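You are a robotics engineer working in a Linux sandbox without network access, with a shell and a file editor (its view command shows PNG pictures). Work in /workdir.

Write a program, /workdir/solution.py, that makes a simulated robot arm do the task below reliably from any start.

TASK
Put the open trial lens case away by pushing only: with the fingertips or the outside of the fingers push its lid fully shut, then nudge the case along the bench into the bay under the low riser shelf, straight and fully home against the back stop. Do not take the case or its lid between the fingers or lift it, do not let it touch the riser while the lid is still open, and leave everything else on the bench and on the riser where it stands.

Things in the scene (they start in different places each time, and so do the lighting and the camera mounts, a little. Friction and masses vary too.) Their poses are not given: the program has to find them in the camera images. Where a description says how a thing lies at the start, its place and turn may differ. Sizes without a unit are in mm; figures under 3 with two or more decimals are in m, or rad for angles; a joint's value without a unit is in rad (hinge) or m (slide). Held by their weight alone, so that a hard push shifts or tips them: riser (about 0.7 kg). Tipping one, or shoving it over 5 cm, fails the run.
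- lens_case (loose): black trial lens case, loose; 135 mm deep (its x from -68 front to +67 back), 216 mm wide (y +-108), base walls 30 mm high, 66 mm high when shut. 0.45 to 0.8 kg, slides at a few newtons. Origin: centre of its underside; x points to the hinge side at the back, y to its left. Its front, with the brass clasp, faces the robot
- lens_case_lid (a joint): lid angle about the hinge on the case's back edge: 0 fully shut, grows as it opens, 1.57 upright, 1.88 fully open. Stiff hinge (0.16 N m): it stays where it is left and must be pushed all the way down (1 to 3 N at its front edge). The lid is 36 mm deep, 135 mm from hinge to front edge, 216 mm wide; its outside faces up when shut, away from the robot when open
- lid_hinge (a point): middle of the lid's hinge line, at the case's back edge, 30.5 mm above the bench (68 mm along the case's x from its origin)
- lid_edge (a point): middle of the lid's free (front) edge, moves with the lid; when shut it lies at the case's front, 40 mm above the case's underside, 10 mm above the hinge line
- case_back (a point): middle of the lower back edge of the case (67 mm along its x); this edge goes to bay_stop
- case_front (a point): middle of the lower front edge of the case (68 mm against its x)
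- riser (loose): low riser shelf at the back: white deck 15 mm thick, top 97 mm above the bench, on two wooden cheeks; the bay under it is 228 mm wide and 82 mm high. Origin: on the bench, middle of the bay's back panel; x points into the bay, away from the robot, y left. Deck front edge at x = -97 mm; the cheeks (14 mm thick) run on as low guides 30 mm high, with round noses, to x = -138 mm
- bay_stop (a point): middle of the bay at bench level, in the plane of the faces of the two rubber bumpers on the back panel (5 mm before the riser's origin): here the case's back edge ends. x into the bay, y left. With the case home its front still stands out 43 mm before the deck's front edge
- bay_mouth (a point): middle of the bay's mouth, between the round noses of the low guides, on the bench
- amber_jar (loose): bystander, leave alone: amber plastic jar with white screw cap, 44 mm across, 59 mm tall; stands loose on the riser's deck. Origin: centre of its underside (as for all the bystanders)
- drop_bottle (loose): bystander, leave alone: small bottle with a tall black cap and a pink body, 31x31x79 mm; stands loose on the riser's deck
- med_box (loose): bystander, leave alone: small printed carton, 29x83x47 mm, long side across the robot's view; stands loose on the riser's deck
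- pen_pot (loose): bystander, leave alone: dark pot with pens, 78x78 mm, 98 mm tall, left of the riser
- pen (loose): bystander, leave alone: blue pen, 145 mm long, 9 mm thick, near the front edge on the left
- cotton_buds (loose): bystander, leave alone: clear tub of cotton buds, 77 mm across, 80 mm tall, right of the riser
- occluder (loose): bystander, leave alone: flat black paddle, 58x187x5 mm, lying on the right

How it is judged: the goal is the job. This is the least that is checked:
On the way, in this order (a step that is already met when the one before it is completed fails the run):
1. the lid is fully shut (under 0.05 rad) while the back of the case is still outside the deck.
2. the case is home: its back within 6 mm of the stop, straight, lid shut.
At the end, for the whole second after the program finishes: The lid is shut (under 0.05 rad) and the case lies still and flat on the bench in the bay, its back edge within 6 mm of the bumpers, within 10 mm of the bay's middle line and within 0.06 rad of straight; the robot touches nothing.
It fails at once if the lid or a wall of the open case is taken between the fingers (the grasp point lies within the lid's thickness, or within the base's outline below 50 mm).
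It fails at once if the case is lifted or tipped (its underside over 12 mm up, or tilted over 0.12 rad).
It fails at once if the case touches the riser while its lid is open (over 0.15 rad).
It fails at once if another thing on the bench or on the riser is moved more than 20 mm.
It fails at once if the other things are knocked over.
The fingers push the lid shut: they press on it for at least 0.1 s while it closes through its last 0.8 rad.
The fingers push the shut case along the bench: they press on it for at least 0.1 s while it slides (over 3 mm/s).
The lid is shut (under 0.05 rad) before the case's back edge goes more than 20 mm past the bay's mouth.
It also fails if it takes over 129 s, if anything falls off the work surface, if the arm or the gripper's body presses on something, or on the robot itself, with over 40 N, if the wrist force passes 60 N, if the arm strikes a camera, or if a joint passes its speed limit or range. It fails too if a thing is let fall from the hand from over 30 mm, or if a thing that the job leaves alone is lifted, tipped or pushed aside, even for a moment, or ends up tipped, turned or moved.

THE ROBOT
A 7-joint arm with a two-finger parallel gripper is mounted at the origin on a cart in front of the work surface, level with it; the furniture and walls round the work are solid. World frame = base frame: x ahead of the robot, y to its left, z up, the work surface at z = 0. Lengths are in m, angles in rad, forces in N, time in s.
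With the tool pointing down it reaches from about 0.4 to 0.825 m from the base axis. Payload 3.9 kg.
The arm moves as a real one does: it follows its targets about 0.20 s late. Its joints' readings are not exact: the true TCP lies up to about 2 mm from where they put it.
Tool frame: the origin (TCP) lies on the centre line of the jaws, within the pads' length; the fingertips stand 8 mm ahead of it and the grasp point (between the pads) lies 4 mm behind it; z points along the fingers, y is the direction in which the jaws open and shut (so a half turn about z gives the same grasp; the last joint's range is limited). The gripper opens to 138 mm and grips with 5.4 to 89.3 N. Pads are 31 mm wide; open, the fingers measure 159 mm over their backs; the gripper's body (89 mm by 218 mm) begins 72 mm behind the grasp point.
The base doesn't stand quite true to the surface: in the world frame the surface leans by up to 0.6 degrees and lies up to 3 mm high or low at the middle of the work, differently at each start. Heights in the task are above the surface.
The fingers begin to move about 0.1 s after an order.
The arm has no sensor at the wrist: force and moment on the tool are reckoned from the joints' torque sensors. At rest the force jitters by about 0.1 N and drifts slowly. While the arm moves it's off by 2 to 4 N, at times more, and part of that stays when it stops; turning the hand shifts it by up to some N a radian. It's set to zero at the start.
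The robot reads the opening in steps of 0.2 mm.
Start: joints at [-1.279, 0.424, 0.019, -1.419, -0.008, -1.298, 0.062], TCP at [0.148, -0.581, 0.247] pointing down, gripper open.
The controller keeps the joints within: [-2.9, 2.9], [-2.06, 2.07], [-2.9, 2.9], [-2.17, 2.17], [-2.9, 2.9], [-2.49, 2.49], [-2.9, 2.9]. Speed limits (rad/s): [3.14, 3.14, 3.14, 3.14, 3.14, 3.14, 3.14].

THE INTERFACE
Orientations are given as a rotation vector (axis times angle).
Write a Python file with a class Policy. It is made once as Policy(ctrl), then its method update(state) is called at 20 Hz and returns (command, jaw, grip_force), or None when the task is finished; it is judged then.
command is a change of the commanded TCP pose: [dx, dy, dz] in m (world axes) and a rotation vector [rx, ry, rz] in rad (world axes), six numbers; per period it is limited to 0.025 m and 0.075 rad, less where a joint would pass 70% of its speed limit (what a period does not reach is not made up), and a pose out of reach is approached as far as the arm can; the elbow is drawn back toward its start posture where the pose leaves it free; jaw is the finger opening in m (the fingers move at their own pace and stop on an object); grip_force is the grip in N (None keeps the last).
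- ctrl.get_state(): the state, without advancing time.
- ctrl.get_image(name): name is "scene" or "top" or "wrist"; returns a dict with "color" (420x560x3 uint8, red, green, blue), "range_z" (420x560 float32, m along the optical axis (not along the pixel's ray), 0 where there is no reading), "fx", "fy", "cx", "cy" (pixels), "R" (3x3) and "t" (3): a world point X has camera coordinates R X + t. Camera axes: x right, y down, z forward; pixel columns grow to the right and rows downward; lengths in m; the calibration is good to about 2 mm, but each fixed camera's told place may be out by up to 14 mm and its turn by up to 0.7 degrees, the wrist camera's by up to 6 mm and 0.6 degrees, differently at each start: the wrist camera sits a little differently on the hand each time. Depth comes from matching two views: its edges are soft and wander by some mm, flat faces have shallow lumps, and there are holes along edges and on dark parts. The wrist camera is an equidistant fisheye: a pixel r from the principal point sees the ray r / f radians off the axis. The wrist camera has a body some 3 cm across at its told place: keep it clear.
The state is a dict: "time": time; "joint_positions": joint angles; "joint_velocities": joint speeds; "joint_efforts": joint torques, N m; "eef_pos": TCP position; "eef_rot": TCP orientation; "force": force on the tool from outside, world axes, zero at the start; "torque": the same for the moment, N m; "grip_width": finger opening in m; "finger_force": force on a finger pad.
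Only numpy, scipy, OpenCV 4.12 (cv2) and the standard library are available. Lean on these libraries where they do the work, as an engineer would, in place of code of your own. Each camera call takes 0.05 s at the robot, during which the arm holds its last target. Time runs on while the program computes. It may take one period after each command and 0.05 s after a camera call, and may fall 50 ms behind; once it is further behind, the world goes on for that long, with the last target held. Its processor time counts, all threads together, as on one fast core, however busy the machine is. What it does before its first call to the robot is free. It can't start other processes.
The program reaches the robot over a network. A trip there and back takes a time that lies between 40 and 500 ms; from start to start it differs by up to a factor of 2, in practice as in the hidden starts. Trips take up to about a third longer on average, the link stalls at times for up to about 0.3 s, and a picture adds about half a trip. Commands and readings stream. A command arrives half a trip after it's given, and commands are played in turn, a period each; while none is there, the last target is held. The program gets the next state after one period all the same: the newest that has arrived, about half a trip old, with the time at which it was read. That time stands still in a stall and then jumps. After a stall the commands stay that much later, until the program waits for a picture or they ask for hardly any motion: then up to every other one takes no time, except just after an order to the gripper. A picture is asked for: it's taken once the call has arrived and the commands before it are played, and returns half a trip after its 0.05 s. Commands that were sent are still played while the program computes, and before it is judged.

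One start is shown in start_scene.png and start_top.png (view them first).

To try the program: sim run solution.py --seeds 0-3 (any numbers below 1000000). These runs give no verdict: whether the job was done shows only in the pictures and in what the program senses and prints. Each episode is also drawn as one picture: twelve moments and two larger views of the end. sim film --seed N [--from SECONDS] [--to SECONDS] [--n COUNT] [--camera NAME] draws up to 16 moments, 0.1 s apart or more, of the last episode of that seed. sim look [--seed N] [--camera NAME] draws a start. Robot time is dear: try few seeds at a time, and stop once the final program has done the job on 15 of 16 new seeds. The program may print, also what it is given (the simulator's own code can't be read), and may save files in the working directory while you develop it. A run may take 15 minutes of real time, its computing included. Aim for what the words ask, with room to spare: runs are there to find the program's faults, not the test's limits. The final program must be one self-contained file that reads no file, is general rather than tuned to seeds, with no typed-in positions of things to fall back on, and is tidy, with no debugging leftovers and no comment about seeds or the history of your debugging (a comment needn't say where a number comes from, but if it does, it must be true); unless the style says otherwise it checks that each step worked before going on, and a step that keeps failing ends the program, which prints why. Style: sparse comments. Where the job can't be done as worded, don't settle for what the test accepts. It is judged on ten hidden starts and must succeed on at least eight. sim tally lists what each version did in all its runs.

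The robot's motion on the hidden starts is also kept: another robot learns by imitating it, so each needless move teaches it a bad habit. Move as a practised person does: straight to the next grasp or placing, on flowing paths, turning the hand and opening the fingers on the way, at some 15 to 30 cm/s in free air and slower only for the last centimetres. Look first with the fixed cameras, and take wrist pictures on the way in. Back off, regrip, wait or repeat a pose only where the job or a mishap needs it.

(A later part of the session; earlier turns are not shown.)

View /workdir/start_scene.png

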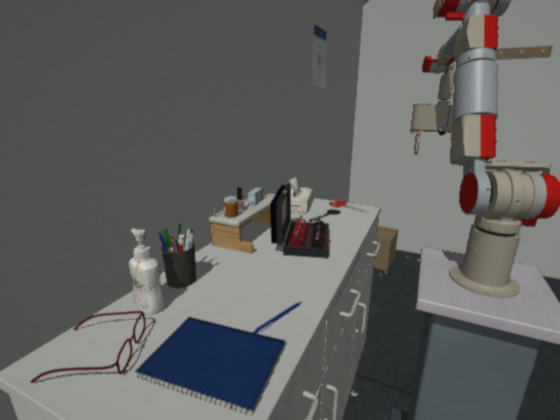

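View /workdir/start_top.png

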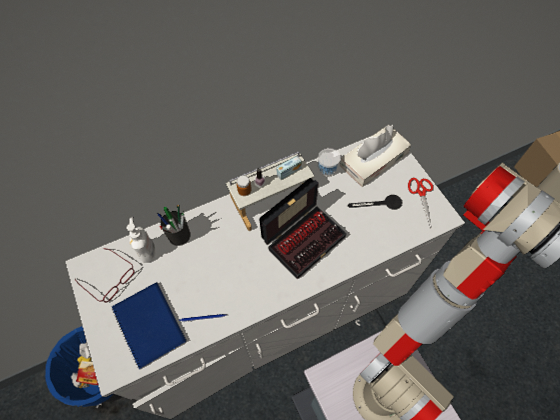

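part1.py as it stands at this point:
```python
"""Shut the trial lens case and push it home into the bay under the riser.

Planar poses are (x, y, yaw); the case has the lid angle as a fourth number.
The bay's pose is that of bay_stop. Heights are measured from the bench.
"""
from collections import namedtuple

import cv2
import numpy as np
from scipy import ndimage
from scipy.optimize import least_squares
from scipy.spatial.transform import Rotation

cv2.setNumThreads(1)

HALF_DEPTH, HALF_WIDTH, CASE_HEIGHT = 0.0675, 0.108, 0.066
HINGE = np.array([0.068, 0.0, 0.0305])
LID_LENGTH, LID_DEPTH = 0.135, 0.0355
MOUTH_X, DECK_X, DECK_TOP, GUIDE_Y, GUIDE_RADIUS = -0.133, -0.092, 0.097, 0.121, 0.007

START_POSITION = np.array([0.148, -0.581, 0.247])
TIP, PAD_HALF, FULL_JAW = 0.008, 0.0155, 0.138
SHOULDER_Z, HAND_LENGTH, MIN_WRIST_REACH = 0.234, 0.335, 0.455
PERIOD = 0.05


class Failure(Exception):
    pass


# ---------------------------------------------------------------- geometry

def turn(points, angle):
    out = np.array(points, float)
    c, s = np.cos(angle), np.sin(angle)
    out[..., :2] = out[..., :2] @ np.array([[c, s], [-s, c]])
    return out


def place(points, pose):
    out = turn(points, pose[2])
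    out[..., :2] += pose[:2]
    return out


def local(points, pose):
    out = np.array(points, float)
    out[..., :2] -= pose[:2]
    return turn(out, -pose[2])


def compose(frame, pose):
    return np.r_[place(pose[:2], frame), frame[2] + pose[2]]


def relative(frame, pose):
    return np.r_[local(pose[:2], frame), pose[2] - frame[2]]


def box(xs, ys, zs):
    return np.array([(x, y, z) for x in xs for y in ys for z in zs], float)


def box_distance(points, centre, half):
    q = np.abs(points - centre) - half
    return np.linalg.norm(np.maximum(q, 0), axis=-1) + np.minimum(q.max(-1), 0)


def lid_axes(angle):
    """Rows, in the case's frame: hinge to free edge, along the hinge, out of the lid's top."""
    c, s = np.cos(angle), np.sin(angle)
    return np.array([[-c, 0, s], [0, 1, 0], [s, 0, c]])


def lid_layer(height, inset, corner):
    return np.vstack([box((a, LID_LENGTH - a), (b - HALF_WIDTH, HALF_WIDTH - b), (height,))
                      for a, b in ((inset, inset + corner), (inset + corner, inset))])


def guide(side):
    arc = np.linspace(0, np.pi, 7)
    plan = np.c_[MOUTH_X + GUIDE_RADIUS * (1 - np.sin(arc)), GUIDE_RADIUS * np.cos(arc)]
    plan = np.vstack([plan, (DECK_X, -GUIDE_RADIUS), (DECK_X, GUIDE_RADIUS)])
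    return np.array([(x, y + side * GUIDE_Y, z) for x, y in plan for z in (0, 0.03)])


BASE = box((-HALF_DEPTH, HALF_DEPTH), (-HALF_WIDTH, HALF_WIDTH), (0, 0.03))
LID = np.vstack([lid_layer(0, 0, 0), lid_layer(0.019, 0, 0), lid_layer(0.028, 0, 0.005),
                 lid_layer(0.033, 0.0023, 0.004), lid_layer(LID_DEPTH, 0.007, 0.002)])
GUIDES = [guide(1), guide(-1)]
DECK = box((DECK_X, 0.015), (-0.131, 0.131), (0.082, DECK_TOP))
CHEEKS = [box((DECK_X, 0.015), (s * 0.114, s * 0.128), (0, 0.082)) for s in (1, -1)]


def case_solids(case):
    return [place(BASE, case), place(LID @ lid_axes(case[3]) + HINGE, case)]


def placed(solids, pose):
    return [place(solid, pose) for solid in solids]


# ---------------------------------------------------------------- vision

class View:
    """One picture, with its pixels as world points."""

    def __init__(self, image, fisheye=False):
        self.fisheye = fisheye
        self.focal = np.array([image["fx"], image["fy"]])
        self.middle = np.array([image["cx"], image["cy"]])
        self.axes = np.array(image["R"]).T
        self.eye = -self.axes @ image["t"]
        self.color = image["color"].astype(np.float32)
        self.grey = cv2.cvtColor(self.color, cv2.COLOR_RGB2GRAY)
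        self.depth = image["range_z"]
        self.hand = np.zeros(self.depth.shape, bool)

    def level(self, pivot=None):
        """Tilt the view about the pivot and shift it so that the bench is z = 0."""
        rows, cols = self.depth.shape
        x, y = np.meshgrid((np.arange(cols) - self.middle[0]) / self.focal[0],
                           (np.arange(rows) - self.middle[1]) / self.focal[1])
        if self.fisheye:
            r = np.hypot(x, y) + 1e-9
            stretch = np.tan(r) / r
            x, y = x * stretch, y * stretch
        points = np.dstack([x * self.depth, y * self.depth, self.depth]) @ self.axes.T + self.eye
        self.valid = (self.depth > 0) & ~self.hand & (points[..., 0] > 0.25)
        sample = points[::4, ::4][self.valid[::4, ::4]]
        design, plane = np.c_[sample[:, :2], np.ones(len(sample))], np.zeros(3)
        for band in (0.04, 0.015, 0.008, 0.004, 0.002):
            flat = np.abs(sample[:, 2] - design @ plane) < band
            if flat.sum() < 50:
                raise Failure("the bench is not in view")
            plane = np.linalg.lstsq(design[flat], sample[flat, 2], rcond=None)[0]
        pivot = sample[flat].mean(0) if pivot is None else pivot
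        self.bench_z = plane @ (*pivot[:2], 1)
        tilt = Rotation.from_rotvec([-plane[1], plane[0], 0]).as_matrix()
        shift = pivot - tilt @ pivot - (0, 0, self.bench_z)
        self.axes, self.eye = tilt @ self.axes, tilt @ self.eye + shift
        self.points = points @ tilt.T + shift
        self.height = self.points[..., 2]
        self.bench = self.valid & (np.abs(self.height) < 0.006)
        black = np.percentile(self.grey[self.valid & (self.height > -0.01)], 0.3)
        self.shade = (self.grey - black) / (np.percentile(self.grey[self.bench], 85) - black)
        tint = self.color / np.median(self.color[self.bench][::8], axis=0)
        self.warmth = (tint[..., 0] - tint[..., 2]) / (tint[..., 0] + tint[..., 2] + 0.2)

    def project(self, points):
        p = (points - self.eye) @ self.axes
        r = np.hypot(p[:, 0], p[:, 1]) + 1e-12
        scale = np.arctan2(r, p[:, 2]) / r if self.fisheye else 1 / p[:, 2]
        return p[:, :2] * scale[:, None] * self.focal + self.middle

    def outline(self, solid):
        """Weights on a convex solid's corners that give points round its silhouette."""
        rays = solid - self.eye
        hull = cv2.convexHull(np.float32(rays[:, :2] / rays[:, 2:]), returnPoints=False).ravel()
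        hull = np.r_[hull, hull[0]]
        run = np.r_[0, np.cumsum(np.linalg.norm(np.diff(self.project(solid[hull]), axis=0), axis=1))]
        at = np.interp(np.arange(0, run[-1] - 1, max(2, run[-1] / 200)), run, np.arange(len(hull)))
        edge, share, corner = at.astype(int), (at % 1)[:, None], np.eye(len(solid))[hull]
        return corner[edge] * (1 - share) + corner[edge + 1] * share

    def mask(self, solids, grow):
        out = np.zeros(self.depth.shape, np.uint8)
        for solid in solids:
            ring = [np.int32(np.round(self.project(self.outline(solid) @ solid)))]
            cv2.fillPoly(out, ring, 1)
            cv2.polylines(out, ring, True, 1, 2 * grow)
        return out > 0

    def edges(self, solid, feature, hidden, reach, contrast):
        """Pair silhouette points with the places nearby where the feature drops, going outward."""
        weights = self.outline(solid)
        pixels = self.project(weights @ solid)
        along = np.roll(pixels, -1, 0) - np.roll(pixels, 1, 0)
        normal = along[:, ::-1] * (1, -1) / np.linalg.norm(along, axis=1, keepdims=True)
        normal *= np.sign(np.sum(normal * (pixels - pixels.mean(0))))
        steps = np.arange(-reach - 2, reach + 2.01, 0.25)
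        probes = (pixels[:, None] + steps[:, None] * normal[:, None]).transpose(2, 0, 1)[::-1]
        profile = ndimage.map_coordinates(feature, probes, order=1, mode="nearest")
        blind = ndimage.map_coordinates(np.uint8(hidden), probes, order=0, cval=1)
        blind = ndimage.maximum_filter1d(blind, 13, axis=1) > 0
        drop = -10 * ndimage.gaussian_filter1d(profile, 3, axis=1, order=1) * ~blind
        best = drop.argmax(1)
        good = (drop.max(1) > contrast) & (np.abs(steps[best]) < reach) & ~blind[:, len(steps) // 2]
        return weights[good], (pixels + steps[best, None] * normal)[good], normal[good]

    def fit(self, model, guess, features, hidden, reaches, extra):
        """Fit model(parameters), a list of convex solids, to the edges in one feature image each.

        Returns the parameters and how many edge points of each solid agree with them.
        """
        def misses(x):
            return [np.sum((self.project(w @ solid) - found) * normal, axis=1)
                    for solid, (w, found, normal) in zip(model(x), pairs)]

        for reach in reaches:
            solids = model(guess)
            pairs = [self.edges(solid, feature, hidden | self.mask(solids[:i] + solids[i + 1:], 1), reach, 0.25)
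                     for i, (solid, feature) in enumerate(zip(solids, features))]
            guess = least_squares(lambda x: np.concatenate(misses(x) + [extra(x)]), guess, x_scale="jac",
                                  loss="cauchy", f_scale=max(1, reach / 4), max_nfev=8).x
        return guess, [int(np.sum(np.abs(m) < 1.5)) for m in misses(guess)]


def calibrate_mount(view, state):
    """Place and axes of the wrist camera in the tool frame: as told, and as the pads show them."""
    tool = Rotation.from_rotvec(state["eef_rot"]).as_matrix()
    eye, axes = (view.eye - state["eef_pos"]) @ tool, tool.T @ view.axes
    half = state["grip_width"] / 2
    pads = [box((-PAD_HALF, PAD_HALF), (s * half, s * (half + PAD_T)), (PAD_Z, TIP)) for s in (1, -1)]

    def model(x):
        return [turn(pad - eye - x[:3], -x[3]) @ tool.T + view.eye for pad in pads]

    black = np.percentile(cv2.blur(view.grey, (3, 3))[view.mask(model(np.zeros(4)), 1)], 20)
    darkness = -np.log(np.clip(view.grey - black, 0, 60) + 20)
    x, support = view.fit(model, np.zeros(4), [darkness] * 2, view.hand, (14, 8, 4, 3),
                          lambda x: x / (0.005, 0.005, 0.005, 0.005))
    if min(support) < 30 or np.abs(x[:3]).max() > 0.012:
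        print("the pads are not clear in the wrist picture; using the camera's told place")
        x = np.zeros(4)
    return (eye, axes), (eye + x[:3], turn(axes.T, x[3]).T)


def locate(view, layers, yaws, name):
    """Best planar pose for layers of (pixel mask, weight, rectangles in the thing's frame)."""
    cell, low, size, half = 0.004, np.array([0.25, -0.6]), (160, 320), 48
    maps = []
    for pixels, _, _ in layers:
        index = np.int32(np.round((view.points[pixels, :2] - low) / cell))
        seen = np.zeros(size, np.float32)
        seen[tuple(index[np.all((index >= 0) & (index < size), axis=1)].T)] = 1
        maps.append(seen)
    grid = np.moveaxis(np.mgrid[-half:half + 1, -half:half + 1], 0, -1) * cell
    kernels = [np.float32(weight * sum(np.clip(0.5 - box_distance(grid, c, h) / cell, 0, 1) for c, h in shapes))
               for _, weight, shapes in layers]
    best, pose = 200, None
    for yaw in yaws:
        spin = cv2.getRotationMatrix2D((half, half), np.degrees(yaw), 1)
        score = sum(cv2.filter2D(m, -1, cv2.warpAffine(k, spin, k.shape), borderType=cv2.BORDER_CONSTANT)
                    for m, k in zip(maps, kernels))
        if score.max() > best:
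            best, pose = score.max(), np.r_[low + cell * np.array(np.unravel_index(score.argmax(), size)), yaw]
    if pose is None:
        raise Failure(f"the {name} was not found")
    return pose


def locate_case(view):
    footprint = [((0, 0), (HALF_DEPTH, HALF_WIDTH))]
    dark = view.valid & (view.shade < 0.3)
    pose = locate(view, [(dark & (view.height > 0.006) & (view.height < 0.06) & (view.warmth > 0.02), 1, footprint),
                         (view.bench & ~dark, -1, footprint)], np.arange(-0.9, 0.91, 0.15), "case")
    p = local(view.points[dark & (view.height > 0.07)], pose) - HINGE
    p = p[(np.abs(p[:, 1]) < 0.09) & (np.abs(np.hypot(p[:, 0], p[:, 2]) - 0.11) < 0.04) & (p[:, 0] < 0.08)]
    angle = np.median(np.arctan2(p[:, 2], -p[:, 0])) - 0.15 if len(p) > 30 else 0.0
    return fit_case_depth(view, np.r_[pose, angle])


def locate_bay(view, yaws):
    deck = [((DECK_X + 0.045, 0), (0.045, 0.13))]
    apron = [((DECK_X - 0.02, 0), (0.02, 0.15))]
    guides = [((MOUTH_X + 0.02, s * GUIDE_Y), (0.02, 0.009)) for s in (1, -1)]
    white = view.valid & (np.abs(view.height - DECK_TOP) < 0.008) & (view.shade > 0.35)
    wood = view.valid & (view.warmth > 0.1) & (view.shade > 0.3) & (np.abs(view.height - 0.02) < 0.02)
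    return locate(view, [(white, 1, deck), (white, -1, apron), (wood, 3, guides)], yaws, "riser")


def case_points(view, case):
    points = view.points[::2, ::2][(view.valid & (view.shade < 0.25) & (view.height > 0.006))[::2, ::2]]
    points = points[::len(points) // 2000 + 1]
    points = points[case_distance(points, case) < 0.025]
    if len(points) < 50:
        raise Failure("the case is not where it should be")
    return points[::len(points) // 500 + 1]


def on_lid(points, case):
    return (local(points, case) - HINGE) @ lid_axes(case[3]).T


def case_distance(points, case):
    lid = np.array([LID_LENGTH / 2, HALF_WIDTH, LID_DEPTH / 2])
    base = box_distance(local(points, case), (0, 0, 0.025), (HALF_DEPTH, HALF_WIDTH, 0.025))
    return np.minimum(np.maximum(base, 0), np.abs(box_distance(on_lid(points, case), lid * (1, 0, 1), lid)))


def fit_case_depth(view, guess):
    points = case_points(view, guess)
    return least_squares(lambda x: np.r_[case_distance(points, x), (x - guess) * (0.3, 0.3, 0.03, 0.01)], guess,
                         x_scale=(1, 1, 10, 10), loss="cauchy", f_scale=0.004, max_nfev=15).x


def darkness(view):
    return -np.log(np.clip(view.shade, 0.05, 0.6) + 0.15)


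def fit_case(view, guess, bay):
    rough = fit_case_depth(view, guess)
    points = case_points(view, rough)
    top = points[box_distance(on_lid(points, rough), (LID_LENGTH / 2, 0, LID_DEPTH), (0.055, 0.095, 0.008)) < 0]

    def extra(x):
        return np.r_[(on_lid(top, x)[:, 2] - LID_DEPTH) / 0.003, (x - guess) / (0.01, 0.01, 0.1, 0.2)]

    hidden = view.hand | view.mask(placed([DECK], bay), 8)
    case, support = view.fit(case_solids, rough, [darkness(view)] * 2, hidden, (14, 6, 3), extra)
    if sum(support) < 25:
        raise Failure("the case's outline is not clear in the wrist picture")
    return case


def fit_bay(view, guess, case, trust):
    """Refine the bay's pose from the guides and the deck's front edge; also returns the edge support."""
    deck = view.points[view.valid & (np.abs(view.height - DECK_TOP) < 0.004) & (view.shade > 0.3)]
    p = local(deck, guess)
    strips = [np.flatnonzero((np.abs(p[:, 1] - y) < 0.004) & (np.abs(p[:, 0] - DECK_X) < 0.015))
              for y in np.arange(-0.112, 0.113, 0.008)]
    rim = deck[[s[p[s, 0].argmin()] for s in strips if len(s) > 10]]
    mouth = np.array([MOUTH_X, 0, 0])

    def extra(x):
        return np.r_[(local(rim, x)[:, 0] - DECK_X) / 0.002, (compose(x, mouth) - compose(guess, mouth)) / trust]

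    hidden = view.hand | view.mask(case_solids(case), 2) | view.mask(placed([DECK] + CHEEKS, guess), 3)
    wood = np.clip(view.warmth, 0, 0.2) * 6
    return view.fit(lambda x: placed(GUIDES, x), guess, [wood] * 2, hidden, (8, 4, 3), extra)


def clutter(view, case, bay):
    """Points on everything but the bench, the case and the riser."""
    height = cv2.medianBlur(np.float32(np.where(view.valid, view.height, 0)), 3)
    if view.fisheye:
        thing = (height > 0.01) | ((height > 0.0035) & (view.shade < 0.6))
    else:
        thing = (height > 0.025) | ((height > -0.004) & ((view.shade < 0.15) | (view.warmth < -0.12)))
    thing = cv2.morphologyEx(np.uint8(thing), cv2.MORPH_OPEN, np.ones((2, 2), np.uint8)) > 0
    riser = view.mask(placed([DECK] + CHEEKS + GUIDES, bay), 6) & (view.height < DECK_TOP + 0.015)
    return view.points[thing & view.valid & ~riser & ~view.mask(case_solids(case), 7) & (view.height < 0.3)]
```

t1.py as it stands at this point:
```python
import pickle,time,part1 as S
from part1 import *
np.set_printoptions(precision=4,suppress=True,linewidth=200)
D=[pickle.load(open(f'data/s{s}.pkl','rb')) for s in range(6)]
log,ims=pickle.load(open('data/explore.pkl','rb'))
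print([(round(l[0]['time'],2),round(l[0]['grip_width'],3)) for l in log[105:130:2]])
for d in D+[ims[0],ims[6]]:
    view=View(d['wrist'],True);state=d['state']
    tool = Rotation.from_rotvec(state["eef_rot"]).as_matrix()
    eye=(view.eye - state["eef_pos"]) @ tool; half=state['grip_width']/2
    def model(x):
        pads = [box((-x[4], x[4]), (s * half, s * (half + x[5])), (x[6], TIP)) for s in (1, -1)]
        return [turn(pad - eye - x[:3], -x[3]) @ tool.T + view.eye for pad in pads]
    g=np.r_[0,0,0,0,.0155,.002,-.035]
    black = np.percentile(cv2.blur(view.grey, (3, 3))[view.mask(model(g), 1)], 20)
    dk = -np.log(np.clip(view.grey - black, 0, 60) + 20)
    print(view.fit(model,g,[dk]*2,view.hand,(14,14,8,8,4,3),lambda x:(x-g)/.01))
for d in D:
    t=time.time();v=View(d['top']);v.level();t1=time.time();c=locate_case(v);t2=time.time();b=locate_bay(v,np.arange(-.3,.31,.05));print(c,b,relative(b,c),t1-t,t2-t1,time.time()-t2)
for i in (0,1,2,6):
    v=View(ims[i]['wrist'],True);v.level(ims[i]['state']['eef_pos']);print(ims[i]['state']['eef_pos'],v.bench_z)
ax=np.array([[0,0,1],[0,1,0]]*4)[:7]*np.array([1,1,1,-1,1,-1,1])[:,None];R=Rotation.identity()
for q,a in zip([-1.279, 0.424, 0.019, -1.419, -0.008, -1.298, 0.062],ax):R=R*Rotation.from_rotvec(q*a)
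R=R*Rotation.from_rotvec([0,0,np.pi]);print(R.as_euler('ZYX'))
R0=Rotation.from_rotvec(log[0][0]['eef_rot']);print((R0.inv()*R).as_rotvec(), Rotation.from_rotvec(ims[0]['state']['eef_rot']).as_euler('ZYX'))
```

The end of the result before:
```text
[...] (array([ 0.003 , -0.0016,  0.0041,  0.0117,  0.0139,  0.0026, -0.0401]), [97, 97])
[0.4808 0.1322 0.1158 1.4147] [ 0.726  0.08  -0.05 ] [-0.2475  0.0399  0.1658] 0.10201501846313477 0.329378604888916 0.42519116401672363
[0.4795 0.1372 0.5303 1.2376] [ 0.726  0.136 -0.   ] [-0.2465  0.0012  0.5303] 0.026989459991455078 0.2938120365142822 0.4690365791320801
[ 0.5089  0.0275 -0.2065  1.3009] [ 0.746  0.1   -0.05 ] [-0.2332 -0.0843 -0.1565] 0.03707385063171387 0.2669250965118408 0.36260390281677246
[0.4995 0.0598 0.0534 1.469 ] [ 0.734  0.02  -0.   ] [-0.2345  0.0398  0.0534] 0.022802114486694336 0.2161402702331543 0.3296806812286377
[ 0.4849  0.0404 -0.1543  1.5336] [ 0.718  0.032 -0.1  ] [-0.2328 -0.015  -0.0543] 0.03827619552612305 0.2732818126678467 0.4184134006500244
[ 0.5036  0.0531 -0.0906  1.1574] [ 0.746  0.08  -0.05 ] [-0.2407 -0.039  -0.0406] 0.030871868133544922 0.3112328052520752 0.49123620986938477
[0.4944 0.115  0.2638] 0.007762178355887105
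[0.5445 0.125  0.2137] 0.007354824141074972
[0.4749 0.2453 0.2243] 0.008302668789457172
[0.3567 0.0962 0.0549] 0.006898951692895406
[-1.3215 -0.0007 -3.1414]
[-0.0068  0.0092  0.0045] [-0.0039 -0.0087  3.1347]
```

```bash
cd /workdir; python3 - <<'E'
s=open('part1.py').read()
s=s.replace("box((-PAD_HALF, PAD_HALF), (s * half, s * (half + PAD_T)), (PAD_Z, TIP))","box((-0.014, 0.014), (s * half, s * (half + 0.0027)), (-0.04, TIP))")
s=s.replace("0.004, np.array([0.25, -0.6]), (160, 320), 48","0.005, np.array([0.3, -0.5]), (116, 220), 38").replace("best, pose = 200, None","best, pose = 120, None")
s=s.replace("START_POSITION = np.array([0.148, -0.581, 0.247])","START_POSE = np.array([0.148, -0.581, 0.247, -1.3215, 0, 0])")
s=s.replace("The bay's pose is that of bay_stop. Heights are measured from the bench.","The bay's pose is that of bay_stop. Hand poses are (x, y, z, yaw, pitch, roll),\nwith pitch = roll = 0 when the fingers point straight down.")
open('part1.py','w').write(s)
E
cat > part2.py <<'E'
# ---------------------------------------------------------------- planning

# heading: direction of the push in the case's frame; depth: from the face to the case's middle;
# spread: how far off the face's middle the force may act while both fingers stay on it.
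Face = namedtuple("Face", "name heading depth jaw spread")
FRONT = Face("front", 0.0, HALF_DEPTH, FULL_JAW, 0.060)
BACK = Face("back", np.pi, HALF_DEPTH, FULL_JAW, 0.060)
LEFT = Face("left", -np.pi / 2, HALF_WIDTH, 0.100, 0.044)
RIGHT = Face("right", np.pi / 2, HALF_WIDTH, 0.100, 0.044)
ROUTES = [[(FRONT,)],
          [(LEFT, FRONT), (RIGHT, FRONT)],
          [(LEFT, RIGHT, FRONT), (RIGHT, LEFT, FRONT), (FRONT, LEFT, FRONT), (FRONT, RIGHT, FRONT),
           (BACK, FRONT), (BACK, LEFT, FRONT), (BACK, RIGHT, FRONT)]]
FRICTION_RADIUS, MAX_DRIFT = 0.11, 0.3
ENTRY_X = MOUTH_X - HALF_DEPTH - 0.005
PUSH_HEIGHT, STAND_OFF = 0.02, 0.009


def wrap(angle):
    return (angle + np.pi) % (2 * np.pi) - np.pi


def rectangle(x0, x1, half, step):
    xs, ys = (np.linspace(a, b, int(np.ceil((b - a) / step)) + 1) for a, b in ((x0, x1), (-half, half)))
    return np.array([x + 1j * y for x in xs for y in ys if x in (x0, x1) or abs(y) == half])


class Planner:
    """Plans two-finger pushes, in the bay's frame, under which the case moves with the hand."""

    CELL, LOW, SIZE, SAMPLES = 0.002, np.array([-0.5, -0.6]), (300, 600), 5
    CASE = np.r_[rectangle(-HALF_DEPTH, HALF_DEPTH, HALF_WIDTH, 0.016), 0, 0.05j, -0.05j]
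    BODY = np.r_[rectangle(-0.04, 0.03, 0.109, 0.028), rectangle(-0.075, -0.06, 0.015, 0.03)]

    def __init__(self, things, bay):
        self.bay, self.things = bay, local(things, bay)
        self.low = self.clearance(0, GUIDES + CHEEKS)
        self.finger_high = self.clearance(PUSH_HEIGHT - 0.005, GUIDES + [DECK])
        self.body_high = self.clearance(PUSH_HEIGHT + 0.075, [DECK])

    def clearance(self, height, solids):
        free = np.ones(self.SIZE, np.uint8)
        index = np.int32(np.round((self.things[self.things[:, 2] > height - 0.005, :2] - self.LOW) / self.CELL))
        free[tuple(index[np.all((index >= 0) & (index < self.SIZE), axis=1)].T)] = 0
        for solid in solids:
            cells = np.int32(np.round((solid[:, 1::-1] - self.LOW[::-1]) / self.CELL))
            cv2.fillConvexPoly(free, cv2.convexHull(cells), 0)
        distance = cv2.distanceTransform(free, cv2.DIST_L2, cv2.DIST_MASK_PRECISE).astype(float) * self.CELL
        return lambda z: ndimage.map_coordinates(
            distance, [(z.real - self.LOW[0]) / self.CELL, (z.imag - self.LOW[1]) / self.CELL],
            order=1, mode="nearest").min(-1)

    def blocked(self):
        inside = box_distance(self.things[:, :2], (ENTRY_X + 0.035, 0), (HALF_DEPTH + 0.01, HALF_WIDTH - 0.01)) < 0
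        return np.sum(inside & (self.things[:, 2] < 0.09)) > 100

    def roll_out(self, start, faces, controls, samples):
        """Case poses (position as a complex number, yaw) for controls[trial, push, leg] = length, drift, lever."""
        spot = np.full((len(controls), 1), start[0] + 1j * start[1])
        yaw = np.full((len(controls), 1), start[2])
        tracks = []
        for face, legs in zip(faces, controls.transpose(1, 2, 3, 0)[..., None]):
            spot, yaw = spot[:, -1:], yaw[:, -1:]
            for length, drift, lever in legs:
                run, drift = 0.1 * length * np.arange(1, samples + 1) / samples, MAX_DRIFT * drift
                spin = -run * (face.depth * drift + face.spread * lever) / FRICTION_RADIUS ** 2
                chord = run * (1 + 1j * drift) * np.sinc(spin / (2 * np.pi))
                spot = np.c_[spot, spot[:, -1:] + chord * np.exp(1j * (yaw[:, -1:] + face.heading + spin / 2))]
                yaw = np.c_[yaw, yaw[:, -1:] + spin]
            tracks.append((spot, yaw))
        return tracks

    def judge(self, start, faces, controls):
        """Faults, in mm, and lesser costs of each trial."""
        base = complex(*local([0, 0], self.bay))
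        faults, costs = [], [controls.reshape(len(controls), -1) * np.tile((0.8, 0.3, 0.25), 2 * len(faces))]
        tracks = self.roll_out(start, faces, controls, self.SAMPLES)
        margin = min(0.007, self.low(complex(*start[:2]) + np.exp(1j * start[2]) * self.CASE))
        for face, (spot, yaw) in zip(faces, tracks):
            ahead = np.exp(1j * (yaw + face.heading))
            hand = spot - ahead * (face.depth + PAD_HALF)
            hand[:, 0] -= ahead[:, 0] * STAND_OFF
            facing = (-ahead if face is BACK else ahead)[..., None]
            fingers = np.add.outer((-PAD_HALF, 0, PAD_HALF), np.array([1j, -1j]) * (face.jaw / 2 + 0.005)).ravel()
            room = self.low(spot[..., None] + np.exp(1j * yaw)[..., None] * self.CASE)
            wrist = np.abs(np.angle(hand - base) - yaw - (0 if face is BACK else face.heading))
            short = [margin - room,
                     0.01 - self.finger_high(hand[..., None] + facing * fingers),
                     0.006 - self.body_high(hand[..., None] + facing * self.BODY),
                     0.42 - ((spot - base) * np.exp(1j * self.bay[2])).real,
                     0.1 * (wrist - 2.65)]
            faults += [1000 * np.maximum(s, 0) for s in short]
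            if face is not FRONT:
                costs.append(60 * np.maximum(0.018 - room, 0))
        spot, yaw = tracks[-1]
        faults += [1000 * spot[:, -1:].imag, 150 * yaw[:, -1:],
                   1000 * np.maximum(spot[:, -1:].real - max(ENTRY_X, min(start[0], ENTRY_X + 0.01)), 0)]
        if len(faces) > 1:
            # Keep the last push straight and long enough to take up what the earlier ones leave.
            costs += [400 * spot[:, :1].imag, 25 * yaw[:, :1], 80 * np.maximum(spot[:, :1].real - ENTRY_X + 0.03, 0)]
        return np.hstack(faults), np.hstack(costs)

    def solve(self, start, faces):
        shape = (len(faces), 2, 3)

        def residuals(trials):
            return np.hstack(self.judge(start, faces, trials.reshape(-1, *shape)))

        def jacobian(x):
            r = residuals(np.vstack([x, x + 1e-3 * np.eye(len(x))]))
            return (r[1:] - r[0]).T / 1e-3

        guess = np.zeros(shape)
        for legs, face in zip(guess, faces):
            legs[:, 0] = max(0.1, -5 * start[1] * np.sin(face.heading))
        bounds = [np.broadcast_to(b, shape).ravel() for b in ((0, -1, -1), (3, 1, 1))]
        fit = least_squares(lambda x: residuals(x)[0], guess.ravel(), jacobian, bounds, ftol=2e-3, max_nfev=40)
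        controls = fit.x.reshape(1, *shape)
        return self.judge(start, faces, controls)[0].__abs__().max(), fit.cost + 3 * len(faces), faces, controls

    def next_push(self, start):
        """The faces of the best route, and the case's poses along its first push."""
        plans = []
        for routes in ROUTES:
            useful = [r for r in routes if abs(start[1]) < 0.05 or (LEFT if start[1] > 0 else RIGHT) in r]
            plans += [self.solve(start, faces) for faces in useful]
            if any(fault < 1 and cost < 20 for fault, cost, _, _ in plans):
                break
        fault, _, faces, controls = min(plans, key=lambda plan: plan[1] + 20 * max(plan[0] - 1, 0))
        if fault > 4:
            raise Failure("there is no way to push the case into the bay without touching something else")
        spot, yaw = self.roll_out(start, faces, controls, 12)[0]
        return faces, np.c_[spot[0].real, spot[0].imag, yaw[0]]


# ---------------------------------------------------------------- motion

def tool_rotation(pose):
    return Rotation.from_euler("ZYX", pose[3:] + (0, 0, np.pi))


def hand_pose(point, yaw, pitch=0.0, on_tool=(0, 0, TIP)):
    """Pose that puts a point of the tool at a world point, leaning outward where the elbow would fold too far."""
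    outward = turn(point[:2] / np.linalg.norm(point[:2]), -yaw)
    lean = 0.0
    for _ in range(4):
        pose = np.r_[point, yaw, pitch + lean * outward[0], -lean * outward[1]]
        tool = tool_rotation(pose).as_matrix()
        pose[:3] -= tool @ on_tool
        reach = np.linalg.norm(pose[:3] - HAND_LENGTH * tool[:, 2] - (0, 0, SHOULDER_Z))
        lean = max(0.0, lean + (MIN_WRIST_REACH - reach) / 0.3)
    return pose


class Policy:
    FAST, NEAR, PUSH, SLOW = 0.28, 0.16, 0.09, 0.035

    def __init__(self, ctrl):
        self.ctrl = ctrl
        self.pose, self.jaw = START_POSE.copy(), FULL_JAW
        self.face = None
        self.script = self.run()

    def update(self, state):
        self.state = state
        return next(self.script, None)

    def command(self, pose):
        spin = (tool_rotation(pose) * tool_rotation(self.pose).inv()).as_rotvec()
        step, self.pose = np.r_[pose[:3] - self.pose[:3], spin], pose
        return step, self.jaw, 20.0

    def hold(self, seconds):
        for _ in range(round(seconds / PERIOD)):
            yield self.command(self.pose)

    def move(self, legs, jaw=None, force_limit=30):
        """Flow through legs of (pose, speed), changing the finger opening on the way."""
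        poses = np.array([self.pose] + [pose for pose, _ in legs])
        steps = np.diff(poses, axis=0)
        spans = np.maximum(np.linalg.norm(steps[:, :3], axis=1) / [speed for _, speed in legs],
                           np.linalg.norm(steps[:, 3:], axis=1) / 1.3)
        times = np.r_[0, np.cumsum(spans + 1e-6)]
        ticks = np.arange(-3, times[-1] / PERIOD + 5) * PERIOD
        track = np.array([np.interp(ticks, times, column) for column in poses.T]).T
        for tick, pose in zip(ticks, ndimage.gaussian_filter1d(track, 1.8, axis=0, mode="nearest", radius=4)):
            if np.linalg.norm(self.state["force"]) > force_limit:
                raise Failure("the hand met something hard")
            if jaw is not None and tick > 0.15:
                self.jaw = jaw
            yield self.command(pose)

    def above_bench(self, point):
        return np.asarray(point, float) + (0, 0, self.bench_z)

    def wrist_view(self):
        view = View(self.ctrl.get_image("wrist"), fisheye=True)
        (told_eye, told_axes), (eye, axes) = self.mounts
        tool = view.axes @ told_axes.T
        self.seen_tcp = view.eye - tool @ told_eye
        view.eye, view.axes = self.seen_tcp + tool @ eye, tool @ axes
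        parts = [box((-0.016, 0.016), (s * self.jaw / 2, s * (self.jaw / 2 + 0.011)), (-0.09, TIP)) for s in (1, -1)]
        parts.append(box((-0.026, 0.026), (-0.11, 0.11), (-0.15, -0.08)))
        view.hand = view.mask([part @ tool.T + self.seen_tcp for part in parts], 4)
        view.level(self.seen_tcp)
        self.bench_z = view.bench_z
        return view

    def look(self, expected):
        view = self.wrist_view()
        self.case = fit_case(view, expected, self.bay)
        self.bay, _ = fit_bay(view, self.bay, self.case, (0.001, 0.001, 0.002))

    def lid_top_corner(self, angle):
        return np.array([LID_LENGTH, 0, LID_DEPTH]) @ lid_axes(angle) + HINGE

    def survey(self):
        top = View(self.ctrl.get_image("top"))
        self.mounts = calibrate_mount(View(self.ctrl.get_image("wrist"), fisheye=True), self.ctrl.get_state())
        top.level()
        case, bay = locate_case(top), locate_bay(top, np.arange(-0.24, 0.25, 0.08))

        spot = place([max(self.lid_top_corner(case[3])[0], 0.1) - 0.04, 0, 0.235], case)
        spot[1] += 0.2 * min(bay[1] - spot[1], 0)
        yield from self.move([(hand_pose(spot, bay[2]), self.FAST)], jaw=0.002)
        yield from self.hold(0.1)

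        view = self.wrist_view()
        self.bay = locate_bay(view, bay[2] + np.linspace(-0.06, 0.06, 5))
        self.case = fit_case(view, np.r_[case[:2] + self.bay[:2] - bay[:2], case[2:]], self.bay)
        self.bay, support = fit_bay(view, self.bay, self.case, (0.01, 0.01, 0.05))
        if sum(support) < 15:
            raise Failure("the riser's guides are not clear in the wrist picture")
        from_top = clutter(top, case, bay) + np.r_[self.case[:2] - case[:2], 0]
        # The top camera only fills in what the wrist camera could not see.
        unseen = view.hand | view.mask(case_solids(self.case), 7)
        unseen = ndimage.map_coordinates(np.uint8(unseen), view.project(from_top).T[::-1], order=0, cval=1) > 0
        things = np.vstack([clutter(view, self.case, self.bay), from_top[unseen]])
        self.things = things[case_distance(things, self.case) > 0.008]
        if Planner(self.things, self.bay).blocked():
            raise Failure("something stands in front of the bay, and it may not be moved")

    def lid_pose(self, angle, side, off=0.0, press=0.0):
        """Fingertips on the outside of the lid, near its free edge."""
        tip = np.array([0.108, side, LID_DEPTH - press]) @ lid_axes(angle) + HINGE
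        tip[0] = max(tip[0], self.lid_top_corner(angle)[0]) + off
        return hand_pose(self.above_bench(place(tip, self.case)), self.case[2], on_tool=(-PAD_HALF, 0, TIP))

    def shut_lid(self):
        def room(side):
            pose = self.lid_pose(angle, side, STAND_OFF)
            near = local(self.things[self.things[:, 2] > pose[2] - 0.02, :2], pose[[0, 1, 3]])
            return box_distance(near, (0, 0), (PAD_HALF, 0.012)).min(initial=0.012)

        for attempt in range(3):
            angle = self.case[3]
            side = max((0, 0.02, -0.02, 0.04, -0.04, 0.06, -0.06), key=room)
            if room(side) < 0.002:
                raise Failure("there is no room for the fingers behind the lid")
            start = self.lid_pose(angle, side, STAND_OFF) if angle > 0.8 else self.lid_pose(angle + 0.1, side)
            legs = [(start + (0, 0, 0.05 * np.sin(angle), 0, 0, 0), self.NEAR), (start, self.NEAR)]
            legs += [(self.lid_pose(angle, side), self.PUSH)]
            legs += [(self.lid_pose(a, side), np.interp(a, (0.05, 0.35), (self.SLOW, 0.13)))
                     for a in np.linspace(angle, 0, 25)]
            legs += [(self.lid_pose(0, side, press=0.0015 + 0.002 * attempt), self.SLOW)]
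            yield from self.move(legs, jaw=0.002)
            yield from self.hold(0.2)
            yield from self.move([(hand_pose(self.pose[:3] + (0, 0, 0.02), self.pose[3]), self.NEAR)])
            self.look(np.r_[self.case[:3], 0])
            if self.case[3] < 0.025:
                return
        raise Failure("the lid does not shut")

    def push_pose(self, face, case, off=0.0, height=PUSH_HEIGHT):
        """Both fingers against a face of the case, whose pose is given in the bay's frame."""
        case = compose(self.bay, case)
        heading = case[2] + face.heading
        sign, yaw = (-1, case[2]) if face is BACK else (1, heading)
        ahead = turn([1, 0, 0], heading)
        point = self.above_bench((*case[:2], height)) - (face.depth + off) * ahead
        pose = hand_pose(point, yaw, -0.1 if face is BACK else -0.04, (sign * PAD_HALF, 0, TIP))
        # Fingers that lean over the case touch it higher up.
        pose[:3] -= ahead * max(0.0, np.tan(sign * pose[4])) * (0.058 - PUSH_HEIGHT)
        return pose

    def leave_face(self):
        if self.face is None:
            return []
        away = turn([0.008 if self.face is BACK else -0.008, 0, 0.006], self.pose[3])
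        self.face = None
        return [(self.pose + np.r_[away, 0, 0, 0], self.PUSH)]

    def reach_face(self, face, case):
        """Legs over the case and down beside one of its faces."""
        if face is self.face:
            return []
        legs = self.leave_face()
        here, there = (legs[-1][0] if legs else self.pose), self.push_pose(face, case, STAND_OFF)
        line = np.linspace(here, there, 7)
        height = CASE_HEIGHT + 0.022
        for pose in line:
            near = local(self.things[:, :2], pose[[0, 1, 3]])
            for half, above_tip in (((0.02, 0.08), 0), ((0.06, 0.109), 0.083)):
                under = box_distance(near, (0, 0), half) < 0.008
                height = max(height, self.things[under, 2].max(initial=0) + 0.015 - above_tip)
        arch = np.array([-0.006, 0.008, 0.013, 0.015, 0.013, 0.008, -0.003])
        legs += [(hand_pose(self.above_bench((*pose[:2], height + rise)), pose[3]), self.FAST)
                 for pose, rise in zip(line, arch)][0 if legs or height > CASE_HEIGHT + 0.035 else 1:]
        self.face = face
        return legs + [(there, self.NEAR)]

    def push(self, face, track):
        legs = self.reach_face(face, track[0]) + [(self.push_pose(face, track[0]), 0.05)]
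        remaining = np.linalg.norm(track[:, :2] - track[-1, :2], axis=1)
        legs += [(self.push_pose(face, case), np.interp(left, (0.005, 0.03), (self.SLOW, self.PUSH)))
                 for case, left in zip(track, remaining)]
        yield from self.move(legs, face.jaw)
        yield from self.hold(0.25)
        expected = np.r_[compose(self.bay, track[-1]), 0]
        if face is BACK:
            legs = self.leave_face()
            legs += [(hand_pose(self.above_bench((*spot[:2], CASE_HEIGHT + 0.03)), self.pose[3]), self.NEAR)
                     for spot in (legs[0][0], expected)]
            yield from self.move(legs)
        self.look(expected)

    def put_away(self):
        home = np.array([-HALF_DEPTH, 0, 0])
        for _ in range(10):
            if self.case[3] > 0.04:
                raise Failure("the lid has come open again")
            case = relative(self.bay, self.case)
            back_offset = abs(case[1] + HALF_DEPTH * case[2])
            inside = case[0] > ENTRY_X + 0.015 and abs(case[1]) < 0.012 and abs(case[2]) < 0.1
            if inside and home[0] - case[0] < 0.002 and abs(case[2]) < 0.03:
                return
            if inside or (back_offset < 0.003 and abs(case[2]) < 0.03):
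                yield from self.push(FRONT, np.linspace(case, home, 20))
                continue
            faces, track = Planner(self.things, self.bay).next_push(case)
            if len(faces) == 1 and abs(case[1]) < 0.008 and abs(case[2]) < 0.06:
                track = np.vstack([track, np.linspace(track[-1], home, 20)])
            yield from self.push(faces[0], track)
        raise Failure("the case does not go home")

    def run(self):
        try:
            yield from self.survey()
            yield from self.shut_lid()
            yield from self.put_away()
            print("done: the case is shut and home")
        except Failure as failure:
            print("stopped:", failure)
        if self.pose[2] < 0.2:
            away = turn([0 if self.face in (None, BACK) else -0.02, 0, 0.02], self.pose[3])
            legs = self.leave_face() + [(self.pose + np.r_[away, 0, 0, 0], self.NEAR)]
            yield from self.move(legs, force_limit=np.inf)
            yield from self.hold(0.2)
E
cat part1.py part2.py > solution.py
cat > t2.py <<'E'
import pickle,time
from solution import *
np.set_printoptions(precision=4,suppress=True,linewidth=200)
D=[pickle.load(open(f'data/s{s}.pkl','rb')) for s in range(6)]
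log,ims=pickle.load(open('data/explore.pkl','rb'))
for d in D:
    m=calibrate_mount(View(d['wrist'],True),d['state']);print(m[1][0]-m[0][0])
class C:
    def __init__(s,k): s.q=[D[0]['top'],D[0]['wrist'],ims[k]['wrist']]
    def get_image(s,n):
        if len(s.q)==1: P.jaw=ims[k]['state']['grip_width']
        return s.q.pop(0)
    def get_state(s): return D[0]['state']
for k in (0,1,2):
    P=Policy(C(k));P.state=D[0]['state'];t=time.time();n=len(list(P.survey()));print(n,P.case,P.bay,relative(P.bay,P.case),P.bench_z,len(P.things),time.time()-t)
rng=np.random.default_rng(0)
pl=Planner(np.array([[.9,0,.1]]),np.array([.73,.08,0]))
for q in [(-.2465,.001,.53),(-.2475,.04,.166),(-.233,-.084,-.156),(-.19,.25,.6),(-.23,-.22,.35),(-.23,-.22,-.3),(-.235,.005,.02),(-.207,.005,.02),(-.2,.009,.0)]+[(rng.uniform(-.26,-.22),rng.normal()*.08,rng.uniform(-.4,.55)) for _ in range(25)]:
    q=np.array(q);t=time.time();o=f'{q} {pl.low(complex(*q[:2]) + np.exp(1j * q[2]) * pl.CASE):.3f}'
    try:
        for i in range(5):
            f,tr=pl.next_push(q);q=tr[-1];o+=f" {''.join(x.name[0] for x in f)} {q.round(3)} {time.time()-t:.2f}s";t=time.time()
            if len(f)==1:break
    except Failure as e:o+=' FAIL'
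    print(o)
E
OMP_NUM_THREADS=1 python3 t2.py
```

```text
[ 0.0025 -0.0015  0.0042]
[0.0017 0.0039 0.0034]
[ 0.0037 -0.0021  0.0016]
[-0.0011 -0.0005  0.005 ]
[-0.0019 -0.0002 -0.0025]
[-0.0049 -0.0024 -0.0002]
68 [0.4705 0.1401 0.1063 1.4098] [ 0.7212  0.079  -0.0753] [-0.2547  0.0421  0.1816] 0.003534723177392035 62505 1.0384008884429932
68 [0.4702 0.1412 0.1085 1.4016] [ 0.7216  0.0801 -0.0755] [-0.2553  0.0419  0.1841] 0.0031364064022190146 72125 0.783543586730957
68 [0.4701 0.1358 0.1081 1.3803] [ 0.7173  0.0787 -0.0778] [-0.2509  0.0378  0.186 ] 0.004102131153933221 56848 0.775291919708252
[-0.2465  0.001   0.53  ] 0.050 FAIL
[-0.2475  0.04    0.166 ] 0.059 lf [-0.239 -0.     0.   ] 0.10s f [-0.237 -0.     0.   ] 0.02s
[-0.233 -0.084 -0.156] 0.037 rf [-0.235 -0.     0.   ] 0.05s f [-0.235 -0.     0.   ] 0.02s
[-0.19  0.25  0.6 ] 0.027 blf [-0.292  0.165  0.354] 0.47s lf [-0.262  0.    -0.   ] 0.06s f [-0.26  0.    0.  ] 0.02s
[-0.23 -0.22  0.35] 0.058 rf [-0.256 -0.     0.   ] 0.06s f [-0.256 -0.     0.   ] 0.02s
[-0.23 -0.22 -0.3 ] 0.010 rf [-0.235 -0.     0.   ] 0.08s f [-0.233 -0.     0.   ] 0.02s
[-0.235  0.005  0.02 ] 0.036 f [-0.205  0.     0.   ] 0.06s
[-0.207  0.005  0.02 ] 0.010 lf [-0.208 -0.001  0.016] 0.09s f [-0.205 -0.     0.   ] 0.02s
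[-0.2    0.009  0.   ] 0.001 FAIL
[-0.2345 -0.0106 -0.3611] 0.045 frf [-0.206 -0.028 -0.151] 0.79s rlf [-0.217  0.035 -0.093] 0.78s lf [-0.229 -0.    -0.   ] 0.08s f [-0.226 -0.    -0.   ] 0.01s
[-0.2593 -0.0429  0.4671] 0.020 brf [-0.294 -0.06   0.284] 0.70s rf [-0.31   0.     0.001] 0.04s f [-0.307  0.     0.   ] 0.01s
[-0.2357  0.0758  0.1164] 0.040 lf [-0.235  0.     0.   ] 0.02s f [-0.234  0.     0.   ] 0.01s
[-0.2226 -0.0499 -0.3974] 0.042 FAIL
[-0.2257 -0.0175  0.2932] 0.013 FAIL
[-0.253  -0.0435  0.1144] 0.044 rf [-0.259 -0.     0.   ] 0.12s f [-0.258 -0.     0.   ] 0.02s
[-0.248   0.0834 -0.3731] 0.025 lf [-0.277  0.    -0.   ] 0.05s f [-0.275  0.    -0.   ] 0.02s
[-0.255  -0.0532  0.2148] 0.038 rf [-0.267 -0.     0.   ] 0.05s f [-0.266  0.     0.   ] 0.02s
[-0.2354  0.0075  0.5473] 0.051 FAIL
[-0.2208 -0.0366  0.2179] 0.002 lrf [-0.225 -0.085  0.173] 0.94s rf [-0.237 -0.     0.   ] 0.05s f [-0.237 -0.     0.   ] 0.02s
[-0.2325 -0.0167 -0.2717] 0.046 rlf [-0.226  0.027 -0.132] 0.86s lf [-0.235 -0.    -0.   ] 0.19s f [-0.233 -0.    -0.   ] 0.02s
[-0.2311  0.0172 -0.1053] 0.021 lf [-0.236 -0.    -0.004] 0.14s f [-0.228 -0.    -0.   ] 0.02s
[-0.2406 -0.0104  0.4873] 0.036 FAIL
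[-0.2457 -0.1007 -0.0942] 0.047 rf [-0.238 -0.    -0.   ] 0.04s f [-0.238 -0.    -0.   ] 0.02s
[-0.2362  0.0625 -0.028 ] 0.035 lf [-0.238  0.    -0.   ] 0.02s f [-0.237  0.    -0.   ] 0.01s
[-0.2244  0.1166  0.192 ] 0.023 lf [-0.235 -0.     0.   ] 0.07s f [-0.233  0.     0.   ] 0.01s
[-0.2566  0.1052  0.3477] 0.054 lf [-0.235  0.    -0.   ] 0.07s f [-0.235  0.    -0.   ] 0.02s
[-0.2504 -0.0004 -0.3444] 0.041 blf [-0.309  0.018 -0.033] 1.09s f [-0.206 -0.     0.   ] 0.03s
[-0.2466  0.0316  0.0278] 0.050 lf [-0.245  0.     0.   ] 0.16s f [-0.245  0.     0.   ] 0.03s
[-0.2281 -0.0947 -0.3506] 0.030 rf [-0.219  0.    -0.014] 0.12s f [-0.206 -0.    -0.   ] 0.01s
[-0.2438 -0.0936 -0.3138] 0.046 rf [-0.234  0.    -0.   ] 0.06s f [-0.232 -0.    -0.   ] 0.02s
[-0.2368  0.0263  0.2384] 0.054 lf [-0.224 -0.001  0.054] 0.13s f [-0.205  0.     0.   ] 0.05s
[-0.252   0.1056 -0.0531] 0.051 lf [-0.257  0.    -0.   ] 0.05s f [-0.256  0.    -0.   ] 0.02s
[-0.2558  0.0042  0.4808] 0.055 brf [-0.301 -0.025  0.152] 0.78s f [-0.206 -0.     0.   ] 0.02s
[-0.2424 -0.0494  0.0749] 0.037 rf [-0.247 -0.     0.   ] 0.09s f [-0.246 -0.     0.   ] 0.02s
```

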